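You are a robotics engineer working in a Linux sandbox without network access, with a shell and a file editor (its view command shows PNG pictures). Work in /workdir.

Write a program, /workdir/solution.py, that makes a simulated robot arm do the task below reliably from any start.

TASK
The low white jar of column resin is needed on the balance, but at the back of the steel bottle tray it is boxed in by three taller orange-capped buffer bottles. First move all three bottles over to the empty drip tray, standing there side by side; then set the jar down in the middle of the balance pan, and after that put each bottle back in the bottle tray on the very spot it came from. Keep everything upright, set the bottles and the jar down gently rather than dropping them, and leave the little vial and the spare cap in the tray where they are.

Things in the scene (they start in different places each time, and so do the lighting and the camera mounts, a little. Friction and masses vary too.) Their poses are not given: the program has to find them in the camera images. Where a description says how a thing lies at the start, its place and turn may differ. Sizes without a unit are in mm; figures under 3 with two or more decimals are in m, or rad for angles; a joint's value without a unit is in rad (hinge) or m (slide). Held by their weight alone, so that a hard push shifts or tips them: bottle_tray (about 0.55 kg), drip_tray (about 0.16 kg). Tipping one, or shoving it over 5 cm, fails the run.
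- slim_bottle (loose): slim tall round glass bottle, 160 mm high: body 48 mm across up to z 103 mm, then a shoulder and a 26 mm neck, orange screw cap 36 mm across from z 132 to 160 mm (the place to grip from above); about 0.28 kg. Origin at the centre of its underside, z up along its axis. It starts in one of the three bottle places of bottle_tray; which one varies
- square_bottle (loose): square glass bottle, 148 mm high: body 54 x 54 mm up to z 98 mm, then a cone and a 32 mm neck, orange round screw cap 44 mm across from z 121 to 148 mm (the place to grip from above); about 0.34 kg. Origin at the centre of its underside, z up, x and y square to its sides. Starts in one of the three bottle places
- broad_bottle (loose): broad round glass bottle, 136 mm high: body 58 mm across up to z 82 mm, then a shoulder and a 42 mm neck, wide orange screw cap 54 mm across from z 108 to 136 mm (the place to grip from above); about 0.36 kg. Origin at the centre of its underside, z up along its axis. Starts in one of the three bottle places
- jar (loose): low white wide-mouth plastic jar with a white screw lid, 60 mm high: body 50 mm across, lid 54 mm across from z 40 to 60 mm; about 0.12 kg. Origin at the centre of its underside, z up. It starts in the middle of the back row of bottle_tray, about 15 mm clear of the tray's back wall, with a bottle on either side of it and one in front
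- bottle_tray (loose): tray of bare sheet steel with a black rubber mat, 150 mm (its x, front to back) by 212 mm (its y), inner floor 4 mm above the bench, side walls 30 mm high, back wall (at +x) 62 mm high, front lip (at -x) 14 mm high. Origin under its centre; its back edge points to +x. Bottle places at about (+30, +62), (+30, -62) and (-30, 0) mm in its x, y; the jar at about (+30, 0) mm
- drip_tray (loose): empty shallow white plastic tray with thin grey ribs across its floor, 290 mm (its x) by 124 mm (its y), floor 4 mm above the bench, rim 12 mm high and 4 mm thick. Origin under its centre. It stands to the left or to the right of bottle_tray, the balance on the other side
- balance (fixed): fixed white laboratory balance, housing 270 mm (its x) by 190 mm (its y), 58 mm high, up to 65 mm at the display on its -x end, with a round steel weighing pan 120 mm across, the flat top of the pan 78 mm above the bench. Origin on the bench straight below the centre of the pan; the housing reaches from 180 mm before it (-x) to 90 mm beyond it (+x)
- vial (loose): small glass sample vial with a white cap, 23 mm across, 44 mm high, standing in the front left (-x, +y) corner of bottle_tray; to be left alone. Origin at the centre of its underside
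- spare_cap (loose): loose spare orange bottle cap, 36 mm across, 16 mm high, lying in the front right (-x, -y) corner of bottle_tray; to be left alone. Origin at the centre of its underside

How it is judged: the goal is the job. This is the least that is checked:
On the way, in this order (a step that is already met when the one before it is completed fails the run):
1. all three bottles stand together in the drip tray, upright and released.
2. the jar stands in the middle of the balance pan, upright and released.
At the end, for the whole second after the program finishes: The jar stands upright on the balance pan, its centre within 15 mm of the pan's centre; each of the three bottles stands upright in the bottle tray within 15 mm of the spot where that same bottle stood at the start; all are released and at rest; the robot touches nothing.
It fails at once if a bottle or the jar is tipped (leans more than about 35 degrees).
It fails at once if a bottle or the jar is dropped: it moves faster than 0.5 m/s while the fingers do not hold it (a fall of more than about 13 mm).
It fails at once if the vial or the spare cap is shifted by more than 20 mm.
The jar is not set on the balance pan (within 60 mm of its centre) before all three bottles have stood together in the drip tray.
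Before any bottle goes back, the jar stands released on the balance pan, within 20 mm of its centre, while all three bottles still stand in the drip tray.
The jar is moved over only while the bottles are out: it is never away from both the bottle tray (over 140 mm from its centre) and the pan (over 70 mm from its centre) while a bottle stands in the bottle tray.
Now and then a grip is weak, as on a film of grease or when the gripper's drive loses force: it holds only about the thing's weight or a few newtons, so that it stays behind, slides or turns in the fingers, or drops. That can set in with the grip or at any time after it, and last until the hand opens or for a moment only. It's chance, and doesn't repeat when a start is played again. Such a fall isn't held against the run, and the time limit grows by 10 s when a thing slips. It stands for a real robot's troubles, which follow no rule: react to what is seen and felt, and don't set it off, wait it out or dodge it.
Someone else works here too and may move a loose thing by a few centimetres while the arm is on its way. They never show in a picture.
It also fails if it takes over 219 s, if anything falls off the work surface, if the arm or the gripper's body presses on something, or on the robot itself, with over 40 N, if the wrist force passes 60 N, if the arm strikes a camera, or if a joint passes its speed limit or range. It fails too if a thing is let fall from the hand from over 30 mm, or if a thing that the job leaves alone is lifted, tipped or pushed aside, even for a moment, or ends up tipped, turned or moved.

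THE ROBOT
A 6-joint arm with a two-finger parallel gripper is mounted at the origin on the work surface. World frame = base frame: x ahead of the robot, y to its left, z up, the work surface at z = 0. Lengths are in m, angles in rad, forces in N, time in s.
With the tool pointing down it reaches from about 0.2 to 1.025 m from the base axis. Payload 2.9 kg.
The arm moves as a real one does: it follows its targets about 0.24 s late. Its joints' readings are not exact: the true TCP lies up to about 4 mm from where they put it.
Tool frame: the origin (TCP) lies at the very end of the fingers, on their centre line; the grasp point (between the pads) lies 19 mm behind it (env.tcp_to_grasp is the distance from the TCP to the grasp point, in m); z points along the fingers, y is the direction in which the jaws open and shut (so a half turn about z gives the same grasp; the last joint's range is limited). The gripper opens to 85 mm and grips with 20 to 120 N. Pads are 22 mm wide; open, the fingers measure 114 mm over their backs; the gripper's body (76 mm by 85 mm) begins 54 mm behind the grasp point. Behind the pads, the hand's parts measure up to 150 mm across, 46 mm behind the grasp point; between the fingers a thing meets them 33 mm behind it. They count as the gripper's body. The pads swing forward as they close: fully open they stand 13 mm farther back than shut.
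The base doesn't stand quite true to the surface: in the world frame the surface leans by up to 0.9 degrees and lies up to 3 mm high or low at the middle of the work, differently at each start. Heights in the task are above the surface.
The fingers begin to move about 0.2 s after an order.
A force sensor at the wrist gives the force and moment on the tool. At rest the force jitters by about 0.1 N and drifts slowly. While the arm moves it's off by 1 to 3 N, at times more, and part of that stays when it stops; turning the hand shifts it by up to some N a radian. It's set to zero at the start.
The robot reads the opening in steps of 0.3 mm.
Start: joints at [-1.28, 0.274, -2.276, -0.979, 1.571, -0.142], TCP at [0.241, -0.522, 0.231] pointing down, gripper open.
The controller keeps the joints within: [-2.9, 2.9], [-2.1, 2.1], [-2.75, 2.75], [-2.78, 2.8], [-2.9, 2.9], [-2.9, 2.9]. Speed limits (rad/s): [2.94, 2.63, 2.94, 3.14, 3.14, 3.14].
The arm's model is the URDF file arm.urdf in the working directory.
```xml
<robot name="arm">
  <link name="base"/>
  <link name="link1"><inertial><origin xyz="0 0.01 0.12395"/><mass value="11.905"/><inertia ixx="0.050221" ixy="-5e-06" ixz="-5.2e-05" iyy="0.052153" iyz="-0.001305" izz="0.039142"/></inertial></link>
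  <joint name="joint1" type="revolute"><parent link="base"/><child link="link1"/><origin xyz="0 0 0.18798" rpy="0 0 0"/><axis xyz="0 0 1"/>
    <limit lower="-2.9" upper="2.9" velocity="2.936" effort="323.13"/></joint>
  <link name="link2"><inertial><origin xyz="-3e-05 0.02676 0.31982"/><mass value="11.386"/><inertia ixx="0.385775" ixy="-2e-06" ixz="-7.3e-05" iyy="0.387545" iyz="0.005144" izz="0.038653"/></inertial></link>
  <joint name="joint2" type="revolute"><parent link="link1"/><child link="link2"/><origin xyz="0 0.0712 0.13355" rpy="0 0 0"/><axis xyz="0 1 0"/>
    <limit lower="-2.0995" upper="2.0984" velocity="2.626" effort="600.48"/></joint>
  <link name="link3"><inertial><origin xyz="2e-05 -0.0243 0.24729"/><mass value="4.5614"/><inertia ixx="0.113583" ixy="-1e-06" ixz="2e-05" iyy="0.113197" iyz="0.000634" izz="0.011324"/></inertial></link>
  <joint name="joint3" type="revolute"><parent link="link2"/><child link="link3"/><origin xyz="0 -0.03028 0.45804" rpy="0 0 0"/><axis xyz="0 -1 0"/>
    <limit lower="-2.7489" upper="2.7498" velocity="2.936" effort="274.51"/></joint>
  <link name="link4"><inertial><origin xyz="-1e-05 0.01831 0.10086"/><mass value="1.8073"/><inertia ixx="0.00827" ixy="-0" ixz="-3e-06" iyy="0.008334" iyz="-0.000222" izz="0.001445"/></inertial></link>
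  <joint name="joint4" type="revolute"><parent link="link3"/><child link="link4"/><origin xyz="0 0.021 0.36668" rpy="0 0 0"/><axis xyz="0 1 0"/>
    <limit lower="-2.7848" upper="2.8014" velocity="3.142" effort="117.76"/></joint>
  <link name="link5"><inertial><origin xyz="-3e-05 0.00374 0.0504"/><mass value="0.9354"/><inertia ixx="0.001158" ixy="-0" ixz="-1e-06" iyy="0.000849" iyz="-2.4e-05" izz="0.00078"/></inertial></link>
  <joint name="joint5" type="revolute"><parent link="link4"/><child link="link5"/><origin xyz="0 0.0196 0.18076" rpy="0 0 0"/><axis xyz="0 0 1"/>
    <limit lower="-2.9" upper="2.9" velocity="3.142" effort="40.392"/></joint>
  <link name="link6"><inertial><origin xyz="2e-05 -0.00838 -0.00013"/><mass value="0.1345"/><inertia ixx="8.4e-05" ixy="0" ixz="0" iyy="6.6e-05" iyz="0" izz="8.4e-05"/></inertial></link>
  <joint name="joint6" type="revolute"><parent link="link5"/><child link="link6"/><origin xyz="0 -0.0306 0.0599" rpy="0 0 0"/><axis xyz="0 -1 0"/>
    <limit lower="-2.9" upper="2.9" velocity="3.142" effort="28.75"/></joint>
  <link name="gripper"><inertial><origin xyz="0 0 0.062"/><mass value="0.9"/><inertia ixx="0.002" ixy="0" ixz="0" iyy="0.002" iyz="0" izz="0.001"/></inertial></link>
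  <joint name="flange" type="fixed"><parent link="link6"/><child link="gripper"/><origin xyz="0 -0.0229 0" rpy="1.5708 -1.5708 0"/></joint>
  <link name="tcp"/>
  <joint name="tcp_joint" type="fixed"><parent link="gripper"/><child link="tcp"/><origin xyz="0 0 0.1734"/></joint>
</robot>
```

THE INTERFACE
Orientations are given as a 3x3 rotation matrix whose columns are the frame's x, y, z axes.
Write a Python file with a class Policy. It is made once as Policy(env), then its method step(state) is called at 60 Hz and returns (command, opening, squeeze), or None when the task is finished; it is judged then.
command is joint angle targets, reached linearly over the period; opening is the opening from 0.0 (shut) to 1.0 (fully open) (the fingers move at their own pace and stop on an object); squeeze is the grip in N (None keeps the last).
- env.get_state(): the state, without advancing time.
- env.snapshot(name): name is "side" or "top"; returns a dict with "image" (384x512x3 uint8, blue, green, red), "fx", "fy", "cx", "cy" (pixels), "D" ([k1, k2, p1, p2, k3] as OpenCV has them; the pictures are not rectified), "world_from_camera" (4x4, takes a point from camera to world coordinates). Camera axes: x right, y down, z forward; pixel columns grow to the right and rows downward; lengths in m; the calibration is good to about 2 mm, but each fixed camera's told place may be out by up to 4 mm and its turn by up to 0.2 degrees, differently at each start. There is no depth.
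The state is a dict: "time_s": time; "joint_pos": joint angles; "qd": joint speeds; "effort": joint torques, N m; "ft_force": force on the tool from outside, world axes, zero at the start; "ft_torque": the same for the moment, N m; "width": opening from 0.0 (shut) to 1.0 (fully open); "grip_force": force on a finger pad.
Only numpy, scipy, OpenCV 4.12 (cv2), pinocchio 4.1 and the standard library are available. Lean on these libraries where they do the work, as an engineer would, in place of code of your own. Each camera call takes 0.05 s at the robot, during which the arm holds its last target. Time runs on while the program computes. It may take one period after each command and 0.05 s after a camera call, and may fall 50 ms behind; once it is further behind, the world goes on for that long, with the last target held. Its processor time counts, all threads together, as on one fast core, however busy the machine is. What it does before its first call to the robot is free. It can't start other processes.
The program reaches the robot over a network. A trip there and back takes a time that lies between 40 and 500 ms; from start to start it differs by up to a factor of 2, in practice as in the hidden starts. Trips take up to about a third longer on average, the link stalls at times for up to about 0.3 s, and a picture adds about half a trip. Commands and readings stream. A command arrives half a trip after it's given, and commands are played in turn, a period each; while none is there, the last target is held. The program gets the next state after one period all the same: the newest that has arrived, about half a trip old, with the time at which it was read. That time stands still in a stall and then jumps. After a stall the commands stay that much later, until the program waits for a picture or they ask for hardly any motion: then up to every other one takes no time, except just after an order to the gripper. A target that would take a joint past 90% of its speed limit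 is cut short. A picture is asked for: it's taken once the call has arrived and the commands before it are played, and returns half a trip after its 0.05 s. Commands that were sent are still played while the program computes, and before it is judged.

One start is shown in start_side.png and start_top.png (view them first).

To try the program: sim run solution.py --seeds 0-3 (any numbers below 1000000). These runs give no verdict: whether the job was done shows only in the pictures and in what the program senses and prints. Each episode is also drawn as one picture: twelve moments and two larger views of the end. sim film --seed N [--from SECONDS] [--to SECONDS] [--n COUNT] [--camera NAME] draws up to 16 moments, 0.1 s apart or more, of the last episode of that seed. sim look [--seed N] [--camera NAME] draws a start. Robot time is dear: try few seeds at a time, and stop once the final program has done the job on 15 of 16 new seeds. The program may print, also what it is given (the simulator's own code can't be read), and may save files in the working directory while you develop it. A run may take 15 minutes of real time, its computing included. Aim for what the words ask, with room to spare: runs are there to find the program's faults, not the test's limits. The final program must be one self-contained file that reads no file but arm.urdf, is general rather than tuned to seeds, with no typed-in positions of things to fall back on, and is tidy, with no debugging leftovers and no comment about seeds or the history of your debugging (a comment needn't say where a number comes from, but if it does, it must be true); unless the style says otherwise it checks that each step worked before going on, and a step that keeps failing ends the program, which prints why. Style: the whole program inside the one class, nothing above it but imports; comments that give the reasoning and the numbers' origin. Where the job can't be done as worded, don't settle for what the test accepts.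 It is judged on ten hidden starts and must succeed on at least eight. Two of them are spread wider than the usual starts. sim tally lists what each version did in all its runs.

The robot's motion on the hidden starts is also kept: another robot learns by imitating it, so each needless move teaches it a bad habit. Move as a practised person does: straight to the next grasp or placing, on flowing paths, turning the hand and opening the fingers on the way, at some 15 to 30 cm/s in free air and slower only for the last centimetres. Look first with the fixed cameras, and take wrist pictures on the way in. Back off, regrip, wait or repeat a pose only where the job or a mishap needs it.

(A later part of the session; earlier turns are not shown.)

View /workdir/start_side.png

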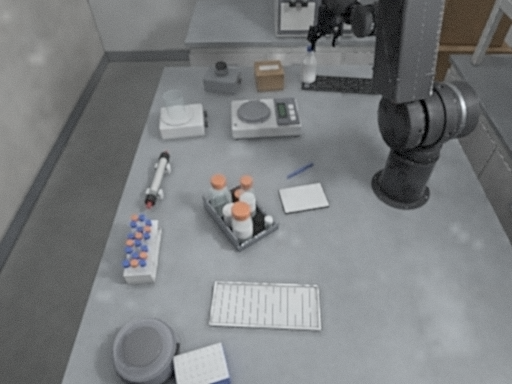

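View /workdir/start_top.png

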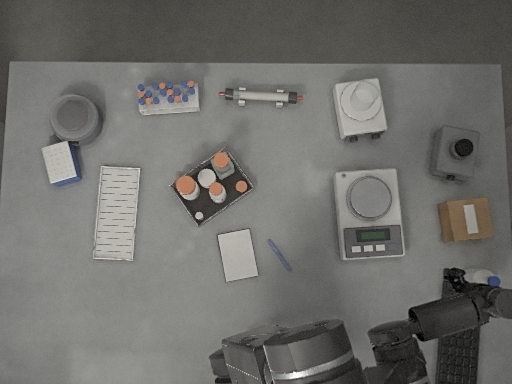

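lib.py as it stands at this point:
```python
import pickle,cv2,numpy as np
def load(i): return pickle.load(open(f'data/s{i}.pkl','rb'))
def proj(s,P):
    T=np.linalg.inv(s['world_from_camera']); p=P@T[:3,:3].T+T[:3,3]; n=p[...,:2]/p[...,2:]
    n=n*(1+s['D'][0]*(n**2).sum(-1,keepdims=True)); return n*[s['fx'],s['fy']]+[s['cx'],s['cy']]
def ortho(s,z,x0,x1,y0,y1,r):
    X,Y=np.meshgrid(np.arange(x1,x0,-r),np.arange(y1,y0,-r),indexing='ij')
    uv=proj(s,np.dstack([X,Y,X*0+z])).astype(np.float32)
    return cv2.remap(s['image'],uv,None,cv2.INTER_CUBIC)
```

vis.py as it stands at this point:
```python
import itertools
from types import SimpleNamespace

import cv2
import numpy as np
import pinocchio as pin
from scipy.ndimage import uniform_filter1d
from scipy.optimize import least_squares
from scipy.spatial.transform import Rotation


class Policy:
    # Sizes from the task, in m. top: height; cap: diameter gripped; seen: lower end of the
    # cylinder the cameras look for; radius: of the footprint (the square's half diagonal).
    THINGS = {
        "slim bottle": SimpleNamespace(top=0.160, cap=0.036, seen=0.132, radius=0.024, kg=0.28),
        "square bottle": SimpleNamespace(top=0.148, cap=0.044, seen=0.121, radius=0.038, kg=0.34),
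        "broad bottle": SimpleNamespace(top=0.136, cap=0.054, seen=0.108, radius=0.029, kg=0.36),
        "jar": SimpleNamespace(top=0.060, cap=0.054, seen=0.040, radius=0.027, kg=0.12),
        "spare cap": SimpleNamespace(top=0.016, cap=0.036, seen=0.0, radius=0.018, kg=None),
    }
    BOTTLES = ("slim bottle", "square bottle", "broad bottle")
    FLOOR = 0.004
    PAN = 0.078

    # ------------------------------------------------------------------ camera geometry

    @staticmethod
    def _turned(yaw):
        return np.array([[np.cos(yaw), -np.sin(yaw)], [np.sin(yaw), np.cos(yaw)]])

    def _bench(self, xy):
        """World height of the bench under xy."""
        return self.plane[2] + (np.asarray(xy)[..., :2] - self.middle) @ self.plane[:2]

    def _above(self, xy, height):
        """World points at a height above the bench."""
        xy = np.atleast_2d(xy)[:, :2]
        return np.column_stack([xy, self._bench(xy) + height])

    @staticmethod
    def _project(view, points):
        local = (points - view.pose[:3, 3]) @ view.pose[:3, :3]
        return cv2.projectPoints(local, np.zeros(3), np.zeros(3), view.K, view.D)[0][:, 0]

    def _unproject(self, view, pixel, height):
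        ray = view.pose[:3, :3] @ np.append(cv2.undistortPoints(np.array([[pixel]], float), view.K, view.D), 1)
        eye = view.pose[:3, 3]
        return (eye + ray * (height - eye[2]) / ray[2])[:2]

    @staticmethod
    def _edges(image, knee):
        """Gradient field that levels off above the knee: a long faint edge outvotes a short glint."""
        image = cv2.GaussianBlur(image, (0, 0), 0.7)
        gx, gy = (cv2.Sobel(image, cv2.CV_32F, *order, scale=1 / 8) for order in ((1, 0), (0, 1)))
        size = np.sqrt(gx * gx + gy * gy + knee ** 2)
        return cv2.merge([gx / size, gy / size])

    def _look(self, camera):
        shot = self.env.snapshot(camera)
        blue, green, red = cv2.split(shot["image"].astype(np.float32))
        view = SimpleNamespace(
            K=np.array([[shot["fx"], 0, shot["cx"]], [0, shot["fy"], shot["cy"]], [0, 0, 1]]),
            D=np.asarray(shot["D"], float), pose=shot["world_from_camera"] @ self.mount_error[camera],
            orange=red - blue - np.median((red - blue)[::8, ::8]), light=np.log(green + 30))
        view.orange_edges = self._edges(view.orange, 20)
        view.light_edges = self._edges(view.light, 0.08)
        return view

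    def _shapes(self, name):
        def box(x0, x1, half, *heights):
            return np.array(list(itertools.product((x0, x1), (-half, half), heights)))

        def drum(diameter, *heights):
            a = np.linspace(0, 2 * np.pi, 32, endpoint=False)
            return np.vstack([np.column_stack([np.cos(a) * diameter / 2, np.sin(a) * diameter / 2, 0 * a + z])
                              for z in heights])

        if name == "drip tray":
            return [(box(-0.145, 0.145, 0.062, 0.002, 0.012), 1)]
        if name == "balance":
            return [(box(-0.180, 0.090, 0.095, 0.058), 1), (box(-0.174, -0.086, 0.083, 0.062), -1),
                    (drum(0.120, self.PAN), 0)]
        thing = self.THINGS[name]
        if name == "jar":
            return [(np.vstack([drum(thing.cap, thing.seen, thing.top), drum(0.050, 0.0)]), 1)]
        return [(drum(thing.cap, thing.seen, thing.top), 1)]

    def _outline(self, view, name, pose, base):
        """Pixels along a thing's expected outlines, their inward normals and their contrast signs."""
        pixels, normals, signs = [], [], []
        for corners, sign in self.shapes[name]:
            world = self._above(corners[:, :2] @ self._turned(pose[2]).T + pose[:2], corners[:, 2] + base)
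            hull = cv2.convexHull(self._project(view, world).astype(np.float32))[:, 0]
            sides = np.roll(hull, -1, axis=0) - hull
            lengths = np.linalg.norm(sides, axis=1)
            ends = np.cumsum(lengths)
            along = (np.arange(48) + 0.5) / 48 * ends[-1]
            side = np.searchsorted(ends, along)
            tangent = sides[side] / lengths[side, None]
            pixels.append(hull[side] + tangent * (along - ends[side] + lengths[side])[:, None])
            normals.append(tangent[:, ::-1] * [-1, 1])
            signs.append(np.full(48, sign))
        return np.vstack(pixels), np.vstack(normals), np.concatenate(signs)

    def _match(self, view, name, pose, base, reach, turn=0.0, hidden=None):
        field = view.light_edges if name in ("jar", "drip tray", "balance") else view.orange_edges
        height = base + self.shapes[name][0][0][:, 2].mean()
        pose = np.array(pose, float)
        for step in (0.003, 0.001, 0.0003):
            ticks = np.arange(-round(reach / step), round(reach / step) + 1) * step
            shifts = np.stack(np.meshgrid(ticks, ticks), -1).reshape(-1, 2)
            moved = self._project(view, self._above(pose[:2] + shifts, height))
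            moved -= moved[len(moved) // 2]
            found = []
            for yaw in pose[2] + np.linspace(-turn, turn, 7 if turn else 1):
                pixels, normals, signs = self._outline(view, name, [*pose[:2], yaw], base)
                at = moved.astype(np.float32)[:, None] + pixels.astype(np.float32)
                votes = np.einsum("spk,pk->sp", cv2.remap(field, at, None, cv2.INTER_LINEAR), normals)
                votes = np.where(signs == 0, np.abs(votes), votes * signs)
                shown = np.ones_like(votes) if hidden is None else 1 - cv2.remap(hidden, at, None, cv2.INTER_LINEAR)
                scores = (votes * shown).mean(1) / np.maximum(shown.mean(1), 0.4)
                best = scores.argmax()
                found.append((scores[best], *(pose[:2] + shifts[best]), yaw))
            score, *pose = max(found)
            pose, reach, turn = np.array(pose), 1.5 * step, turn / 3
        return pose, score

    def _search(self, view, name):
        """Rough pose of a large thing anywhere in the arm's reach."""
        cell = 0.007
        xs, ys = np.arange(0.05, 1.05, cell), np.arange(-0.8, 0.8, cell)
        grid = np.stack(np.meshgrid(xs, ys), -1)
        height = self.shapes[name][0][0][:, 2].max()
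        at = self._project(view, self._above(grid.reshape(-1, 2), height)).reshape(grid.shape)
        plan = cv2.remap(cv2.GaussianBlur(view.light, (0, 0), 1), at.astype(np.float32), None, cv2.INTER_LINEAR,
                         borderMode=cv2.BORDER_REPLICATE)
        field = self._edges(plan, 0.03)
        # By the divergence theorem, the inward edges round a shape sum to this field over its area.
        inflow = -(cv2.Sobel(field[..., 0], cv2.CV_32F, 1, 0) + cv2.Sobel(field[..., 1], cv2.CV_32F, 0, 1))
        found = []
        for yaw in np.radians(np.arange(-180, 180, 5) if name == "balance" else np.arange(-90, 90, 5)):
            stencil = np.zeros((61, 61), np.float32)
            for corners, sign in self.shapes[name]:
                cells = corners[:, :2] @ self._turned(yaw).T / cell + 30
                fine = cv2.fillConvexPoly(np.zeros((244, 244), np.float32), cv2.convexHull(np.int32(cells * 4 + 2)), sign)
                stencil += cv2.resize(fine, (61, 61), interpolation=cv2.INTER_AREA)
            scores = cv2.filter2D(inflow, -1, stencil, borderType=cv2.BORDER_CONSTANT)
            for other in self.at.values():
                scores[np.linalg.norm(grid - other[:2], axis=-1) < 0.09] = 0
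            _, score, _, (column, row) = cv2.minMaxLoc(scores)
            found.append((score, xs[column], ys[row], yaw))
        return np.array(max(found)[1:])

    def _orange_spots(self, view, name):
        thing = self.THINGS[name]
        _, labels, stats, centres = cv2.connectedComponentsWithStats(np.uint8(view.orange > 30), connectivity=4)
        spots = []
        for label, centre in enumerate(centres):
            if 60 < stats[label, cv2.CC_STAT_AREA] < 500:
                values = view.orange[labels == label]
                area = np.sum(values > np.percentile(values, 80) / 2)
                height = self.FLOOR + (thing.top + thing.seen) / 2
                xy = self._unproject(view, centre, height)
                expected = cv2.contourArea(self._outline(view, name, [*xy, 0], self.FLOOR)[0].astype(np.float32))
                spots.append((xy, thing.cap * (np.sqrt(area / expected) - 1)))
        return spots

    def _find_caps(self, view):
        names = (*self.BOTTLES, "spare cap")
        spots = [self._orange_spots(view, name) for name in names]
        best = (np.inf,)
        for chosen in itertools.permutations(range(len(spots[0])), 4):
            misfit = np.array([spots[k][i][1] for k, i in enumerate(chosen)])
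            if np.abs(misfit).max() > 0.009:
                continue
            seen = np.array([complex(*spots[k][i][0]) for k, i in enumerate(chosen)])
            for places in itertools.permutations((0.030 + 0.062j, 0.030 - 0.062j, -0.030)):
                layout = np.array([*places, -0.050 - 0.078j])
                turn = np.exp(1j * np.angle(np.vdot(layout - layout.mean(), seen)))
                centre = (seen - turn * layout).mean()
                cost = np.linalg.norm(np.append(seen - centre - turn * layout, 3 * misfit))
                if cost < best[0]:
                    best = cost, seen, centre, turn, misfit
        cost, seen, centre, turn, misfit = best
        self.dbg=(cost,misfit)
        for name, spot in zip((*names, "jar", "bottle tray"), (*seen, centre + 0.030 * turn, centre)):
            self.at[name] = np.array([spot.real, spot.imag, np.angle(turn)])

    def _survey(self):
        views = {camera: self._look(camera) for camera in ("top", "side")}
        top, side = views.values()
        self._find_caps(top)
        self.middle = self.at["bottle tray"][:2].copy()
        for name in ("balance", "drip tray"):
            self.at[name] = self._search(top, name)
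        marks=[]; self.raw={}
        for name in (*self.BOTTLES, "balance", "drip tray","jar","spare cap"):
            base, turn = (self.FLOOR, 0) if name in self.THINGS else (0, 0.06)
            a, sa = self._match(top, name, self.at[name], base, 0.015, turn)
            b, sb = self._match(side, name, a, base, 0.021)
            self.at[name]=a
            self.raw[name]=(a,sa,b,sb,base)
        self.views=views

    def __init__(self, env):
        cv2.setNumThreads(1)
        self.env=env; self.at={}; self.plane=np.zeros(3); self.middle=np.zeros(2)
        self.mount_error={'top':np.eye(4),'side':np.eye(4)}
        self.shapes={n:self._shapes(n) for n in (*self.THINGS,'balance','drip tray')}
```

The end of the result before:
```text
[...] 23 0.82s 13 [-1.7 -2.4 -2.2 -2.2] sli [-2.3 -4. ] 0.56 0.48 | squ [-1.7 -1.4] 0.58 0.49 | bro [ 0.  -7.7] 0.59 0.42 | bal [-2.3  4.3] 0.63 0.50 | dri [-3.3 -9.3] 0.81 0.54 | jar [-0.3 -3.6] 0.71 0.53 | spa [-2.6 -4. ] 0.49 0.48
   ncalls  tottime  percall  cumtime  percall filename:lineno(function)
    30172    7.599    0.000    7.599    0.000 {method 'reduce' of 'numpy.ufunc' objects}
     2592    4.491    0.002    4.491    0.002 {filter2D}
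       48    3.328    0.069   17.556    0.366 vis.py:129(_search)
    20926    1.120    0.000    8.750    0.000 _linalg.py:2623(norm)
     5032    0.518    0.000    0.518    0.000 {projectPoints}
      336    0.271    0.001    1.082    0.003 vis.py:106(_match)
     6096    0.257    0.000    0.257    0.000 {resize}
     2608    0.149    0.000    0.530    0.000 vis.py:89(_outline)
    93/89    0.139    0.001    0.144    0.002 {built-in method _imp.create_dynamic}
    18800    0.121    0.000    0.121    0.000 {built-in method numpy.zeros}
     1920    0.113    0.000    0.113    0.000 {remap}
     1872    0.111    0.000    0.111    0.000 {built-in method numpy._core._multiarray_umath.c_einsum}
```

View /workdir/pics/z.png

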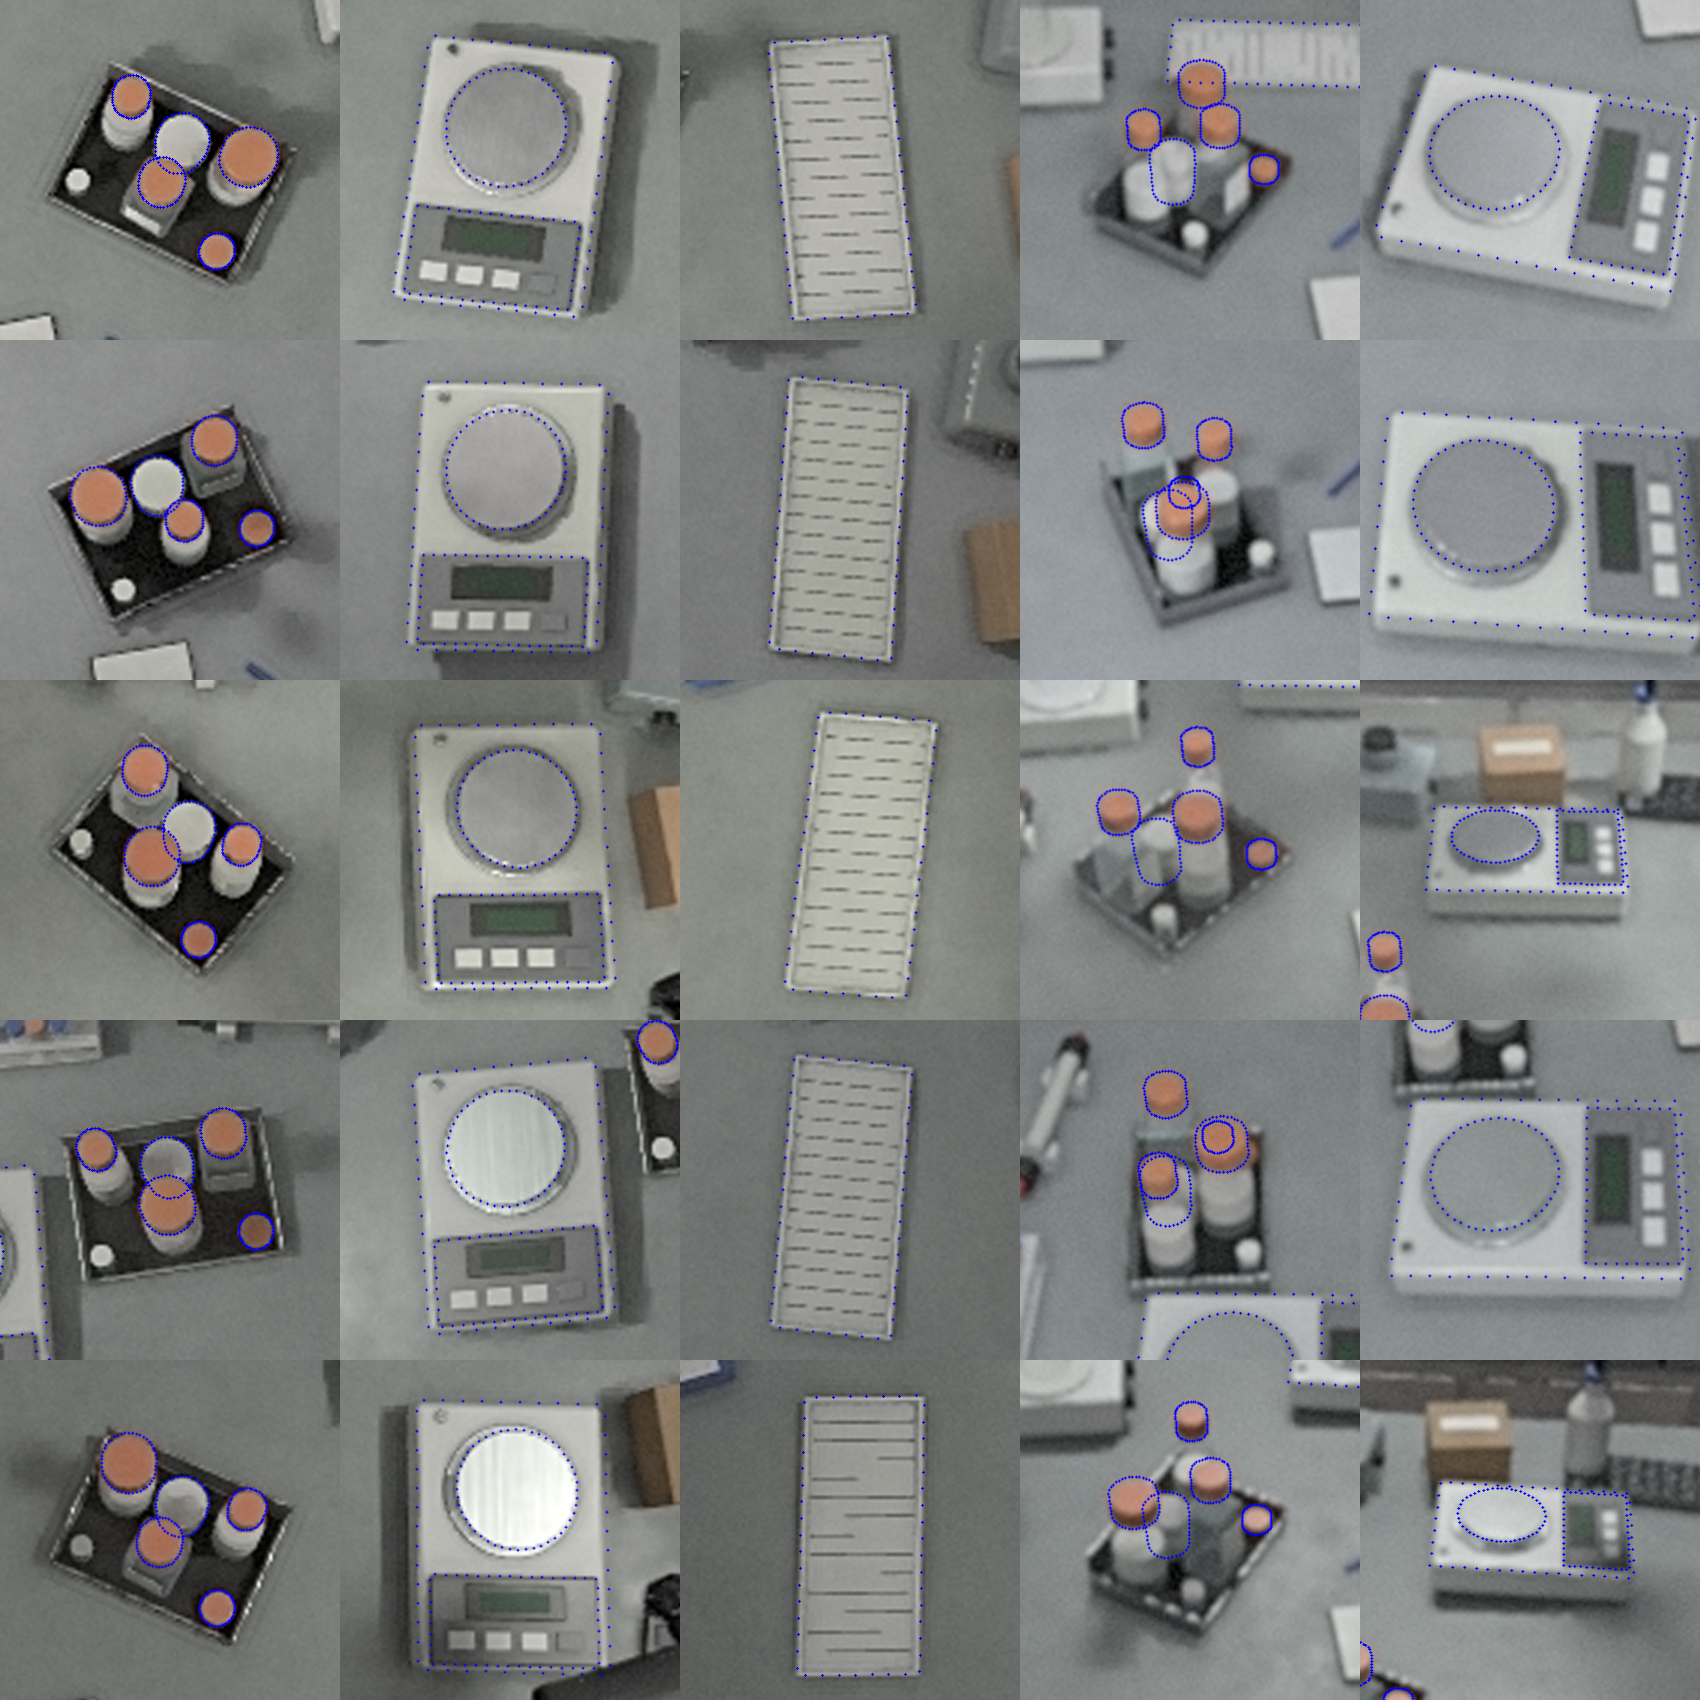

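```bash
cd /workdir; python3 - <<'E'
s=open('vis.py').read()
s=s[:s.index("    def __init__")]
s=s.replace('''            for other in self.at.values():
                scores[np.linalg.norm(grid - other[:2], axis=-1) < 0.09] = 0
''','''            scores*=free
''').replace('''        found = []
        for yaw in np.radians''','''        free=np.all([np.linalg.norm(grid - o[:2], axis=-1) > 0.09 for o in self.at.values()],axis=0)
        found = []
        for yaw in np.radians''').replace("0.095, 0.058)","0.095, 0.008,0.055)")
s+='''
    def __init__(self, env):
        cv2.setNumThreads(1)
        self.env=env; self.at={}; self.plane=np.zeros(3); self.middle=np.zeros(2)
        self.mount_error={'top':np.eye(4),'side':np.eye(4)}
        self.shapes={n:self._shapes(n) for n in (*self.THINGS,'balance','drip tray')}
        self.model=pin.buildModelFromUrdf('arm.urdf'); self.data=self.model.createData(); self.frame=self.model.getFrameId('tcp')
        self.script=self._job(); self.opening=0.085; self.squeeze=30; self.phase=''
    def step(self,state):
        self.state=state
        return next(self.script,None)
    def _tool(self,q):
        pin.framesForwardKinematics(self.model,self.data,q); return self.data.oMf[self.frame].copy()
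    def _command(self,p=None,yaw=None):
        if p is not None: self.tcp=np.array(p)
        if yaw is not None: self.yaw=yaw
        c,s=np.cos(self.yaw),np.sin(self.yaw)
        goal=pin.SE3(np.array([[-s,c,0],[c,s,0],[0,0,-1.]]),self.tcp)
        for _ in range(3):
            e=pin.log6(self._tool(self.q).actInv(goal)).vector
            J=pin.computeFrameJacobian(self.model,self.data,self.q,self.frame)
            self.q=self.q+np.linalg.solve(J.T@J+1e-6*np.eye(6),J.T@e)
        return self.q.copy(),self.opening/0.085,self.squeeze
    def _hold(self,t):
        for _ in range(int(t*60)): yield self._command()
    def _move(self,goal,yaw,clear=None):
        a,b=self.tcp.copy(),np.array(goal)
        if clear is None: P=np.array([a,b]);Y=np.array([self.yaw,yaw])
        else:
            a1=np.append(a[:2],max(a[2],clear));b1=np.append(b[:2],max(b[2],clear))
            u=np.linspace(0,1,80)[:,None]; w=u*u*(3-2*u)
            P=np.vstack([a,a1+(b1-a1)*w+[0,0,0.12]*u*(1-u),b]); Y=self.yaw+(yaw-self.yaw)*np.r_[0,w[:,0],1]
        d=np.r_[0,np.cumsum(np.linalg.norm(np.diff(P,axis=0),axis=1)+1e-9)]
        s=np.linspace(0,d[-1],200); Q=np.column_stack([np.interp(s,d,c) for c in (*P.T,Y)])
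        v=np.minimum(0.28,np.sqrt(2*0.45*np.minimum(s,s[-1]-s)))
        t=np.r_[0,np.cumsum(2*s[1]/(v[1:]+v[:-1]))]
        for k in np.arange(1/60,t[-1]+1/60,1/60):
            r=[np.interp(k,t,c) for c in Q.T]; yield self._command(r[:3],r[3])
    def _near(self,y): return self.yaw+(y-self.yaw+np.pi/2)%np.pi-np.pi/2
    def _carry(self,n,y0,to,y1,base):
        th=self.THINGS[n]; h=th.top-(0.031 if n=='jar' else 0.035); xy=self.at[n][:2]
        self.phase='go'; self.opening=min(0.085,th.cap+0.03)
        yield from self._move([*xy,0.004+th.top+(0.07 if n=='jar' else 0.035)],self._near(y0),0.18)
        self.env.snapshot('side'); self.env.snapshot('top')
        self.phase='down'
        yield from self._move([*xy,0.004+h],self.yaw)
        yield from self._hold(0.1)
        self.phase='close';self.opening=0
        yield from self._hold(1.2)
        self.phase='carry'
        yield from self._move([*to,base+h+0.03],self._near(y1),h+(0.095 if n=='jar' else 0.075))
        self.env.snapshot('side'); self.env.snapshot('top')
        self.phase='creep'; F=[]
        while self.tcp[2]>base+h-0.012:
            v=np.clip(4*(self.tcp[2]-base-h-0.006),0.006,0.06)
            yield self._command(self.tcp-[0,0,v/60]); F.append(self.state['ft_force'][2])
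            if len(F)>40 and F[-1]-np.median(F[-40:-10])>3: break
        self.phase='touch'
        print(n,'cmd',self.tcp[2]-base-h,'read',self._tool(self.state['joint_pos']).translation[2]-base-h,self.state['width']*85)
        yield from self._hold(0.7)
        self.phase='open';self.opening=min(0.085,th.cap+0.03)
        yield from self._hold(0.9)
        self.at[n]=np.array([*to,0])
    def _job(self):
        self.q=self.state['joint_pos'].copy(); T=self._tool(self.q); self.tcp=T.translation.copy(); self.yaw=np.arctan2(T.rotation[1,1],T.rotation[0,1]); print(self.yaw)
        self._survey()
        d=np.mean([(self.raw[n][2]-self.raw[n][0]) for n in self.BOTTLES],0)*[.5,.3,0]
        for n in self.at: self.at[n]=self.at[n]+d
        home={n:self.at[n].copy() for n in self.at}; D=self.at['drip tray']; T=self.at['bottle tray']
        order=sorted(self.BOTTLES,key=lambda n:np.linalg.norm((self.at[n]-D)[:2]))
        for n,k in zip(order,(1,-1,0)):
            yield from self._carry(n,T[2],D[:2]+self._turned(D[2])@[0.092*k,0],D[2]+0.7,0.004)
        yield from self._carry('jar',T[2]+np.pi/2,self.at['balance'][:2],T[2]+np.pi/2,0.078)
        for n in order[::-1]:
            yield from self._carry(n,D[2]+0.7,home[n][:2],T[2],0.004)
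        yield from self._move([0.3,-0.4,0.3],self.yaw,0.2)
        yield from self._hold(0.4)
        self.env.snapshot('side'); self.env.snapshot('top')
'''
open('base.py','w').write(s)
E
cat > logwrap.txt <<'E'

import pickle as _pk, sys as _sys
_Inner=Policy
class _Env:
    def __init__(s,e): s.e=e; s.shots=[]; s.tcp_to_grasp=e.tcp_to_grasp
    def get_state(s): return s.e.get_state()
    def snapshot(s,n):
        r=s.e.snapshot(n); s.shots.append((n,s.e.get_state(),r)); return r
class Policy(_Inner):
    def __init__(s,env):
        s.log=[]; s.f=open('data/run.pkl','wb'); super().__init__(_Env(env))
    def step(s,st):
        r=super().step(st)
        g=s.script; ph=[]
        while g is not None and hasattr(g,'gi_code'): ph.append(g.gi_code.co_name); g=g.gi_yieldfrom
        _pk.dump(('st',st,r,getattr(s,'tcp',None),getattr(s,'phase','/'.join(ph))),s.f)
        while s.env.shots: _pk.dump(('shot',*s.env.shots.pop(0),{k:v.copy() for k,v in s.at.items()}),s.f)
        s.f.flush()
        return r
E
cat > go.sh <<'E'
f=$1; shift; cat $f logwrap.txt > dev.py
for i in "$@"; do sim run dev.py --seeds $i; mv data/run.pkl data/r$i.pkl; done
E
cat >> lib.py <<'E'
def run(i):
    f=open(f'data/r{i}.pkl','rb'); L=[];S=[]
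    while True:
        try: r=pickle.load(f)
        except EOFError: return L,S
        (L if r[0]=='st' else S).append(r[1:])
E
cat > plot.py <<'E'
from lib import *; import sys, pinocchio as pin
L,S=run(sys.argv[1]); t0,t1=(float(a) for a in sys.argv[2:4]) if len(sys.argv)>2 else (0,999)
m=pin.buildModelFromUrdf('arm.urdf');d=m.createData()
def fk(q): pin.framesForwardKinematics(m,d,q); return d.oMf[m.getFrameId('tcp')].translation.copy()
L=[l for l in L if t0<=l[0]['time_s']<=t1 and l[1] is not None]
t=np.array([l[0]['time_s'] for l in L]); g=lambda k:np.array([l[0][k] for l in L])
Z=np.array([fk(q) for q in g('joint_pos')])
panels=[('z',np.c_[Z[:,2],[l[2][2] for l in L]]*1e3),('F',np.clip(g('ft_force'),-8,float(sys.argv[4]) if len(sys.argv)>4 else 8)),('M',np.clip(g('ft_torque'),-.5,.5)),('w,grip',np.c_[g('width')*85,g('grip_force'),[l[1][1]*85 for l in L]])]
W,H=1800,300; out=[]
for n,Y in panels:
    im=np.full((H,W,3),255,np.uint8); lo,hi=Y.min(),Y.max(); X=lambda t:(50+(t-t0_)/(t1_-t0_)*(W-60)); t0_,t1_=t[0],t[-1]
    st=5 if t1_-t0_>35 else 1
    for k in range(int(t0_),int(t1_)+1,st): cv2.line(im,(int(X(k)),0),(int(X(k)),H),(220,)*3); cv2.putText(im,str(k),(int(X(k)),H-2),0,.4,(0,0,0))
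    for v in np.linspace(lo,hi,9): y=int(H-15-(v-lo)/(hi-lo)*(H-30)); cv2.line(im,(50,y),(W,y),(230,)*3); cv2.putText(im,'%.2f'%v,(0,y),0,.4,(0,0,0))
    for c,col in zip(Y.T,((200,0,0),(0,150,0),(0,0,220))): cv2.polylines(im,[np.int32(np.c_[X(t),H-15-(c-lo)/(hi-lo)*(H-30)])],False,col)
    cv2.putText(im,n,(60,14),0,.5,(0,0,0)); out.append(im)
cv2.imwrite('pics/p.png',np.vstack(out))
E
time bash go.sh base.py 0; python3 plot.py 0 0 45 25; ls pics
```

View /workdir/pics/p.png

```text
seed 0: ran (95.54 s, 0.27 s of it while the program computed)
  peaks (forces smoothed over 0.04 s; joint_speed as a share of its limit): {'wrist_N': 55.37, 'joint_speed': 0.61}
  printed:
    -2.708748573280602
    broad bottle cmd -0.0037633808070580282 read -0.0001410443051403365 52.761709601873534
    square bottle cmd -0.005263380807058071 read -0.0005368492456869767 42.76475409836066
    slim bottle cmd -0.004263380807056474 read -0.0007131172431657506 34.71165105386417
    jar cmd 0.0016366191929421264 read 0.0052549190467041235 52.761709601873534
    slim bottle cmd 0.0005366191929430386 read 0.004194069254534888 34.71165105386417
    square bottle cmd 3.66191929420806e-05 read 0.004001850063047652 42.76475409836066
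    broad bottle cmd -0.00016338080705792513 read 0.003186902115740825 52.761709601873534
seed 0 drawn, picture: /workdir/pics/film_27_0.png
1 run
film_27_0.png
look_1.png
m_side0.png
m_side1.png
m_top0.png
m_top1.png
p.png
z.png
z2.png

real	1m43.454s
user	0m0.038s
sys	0m0.009s
```

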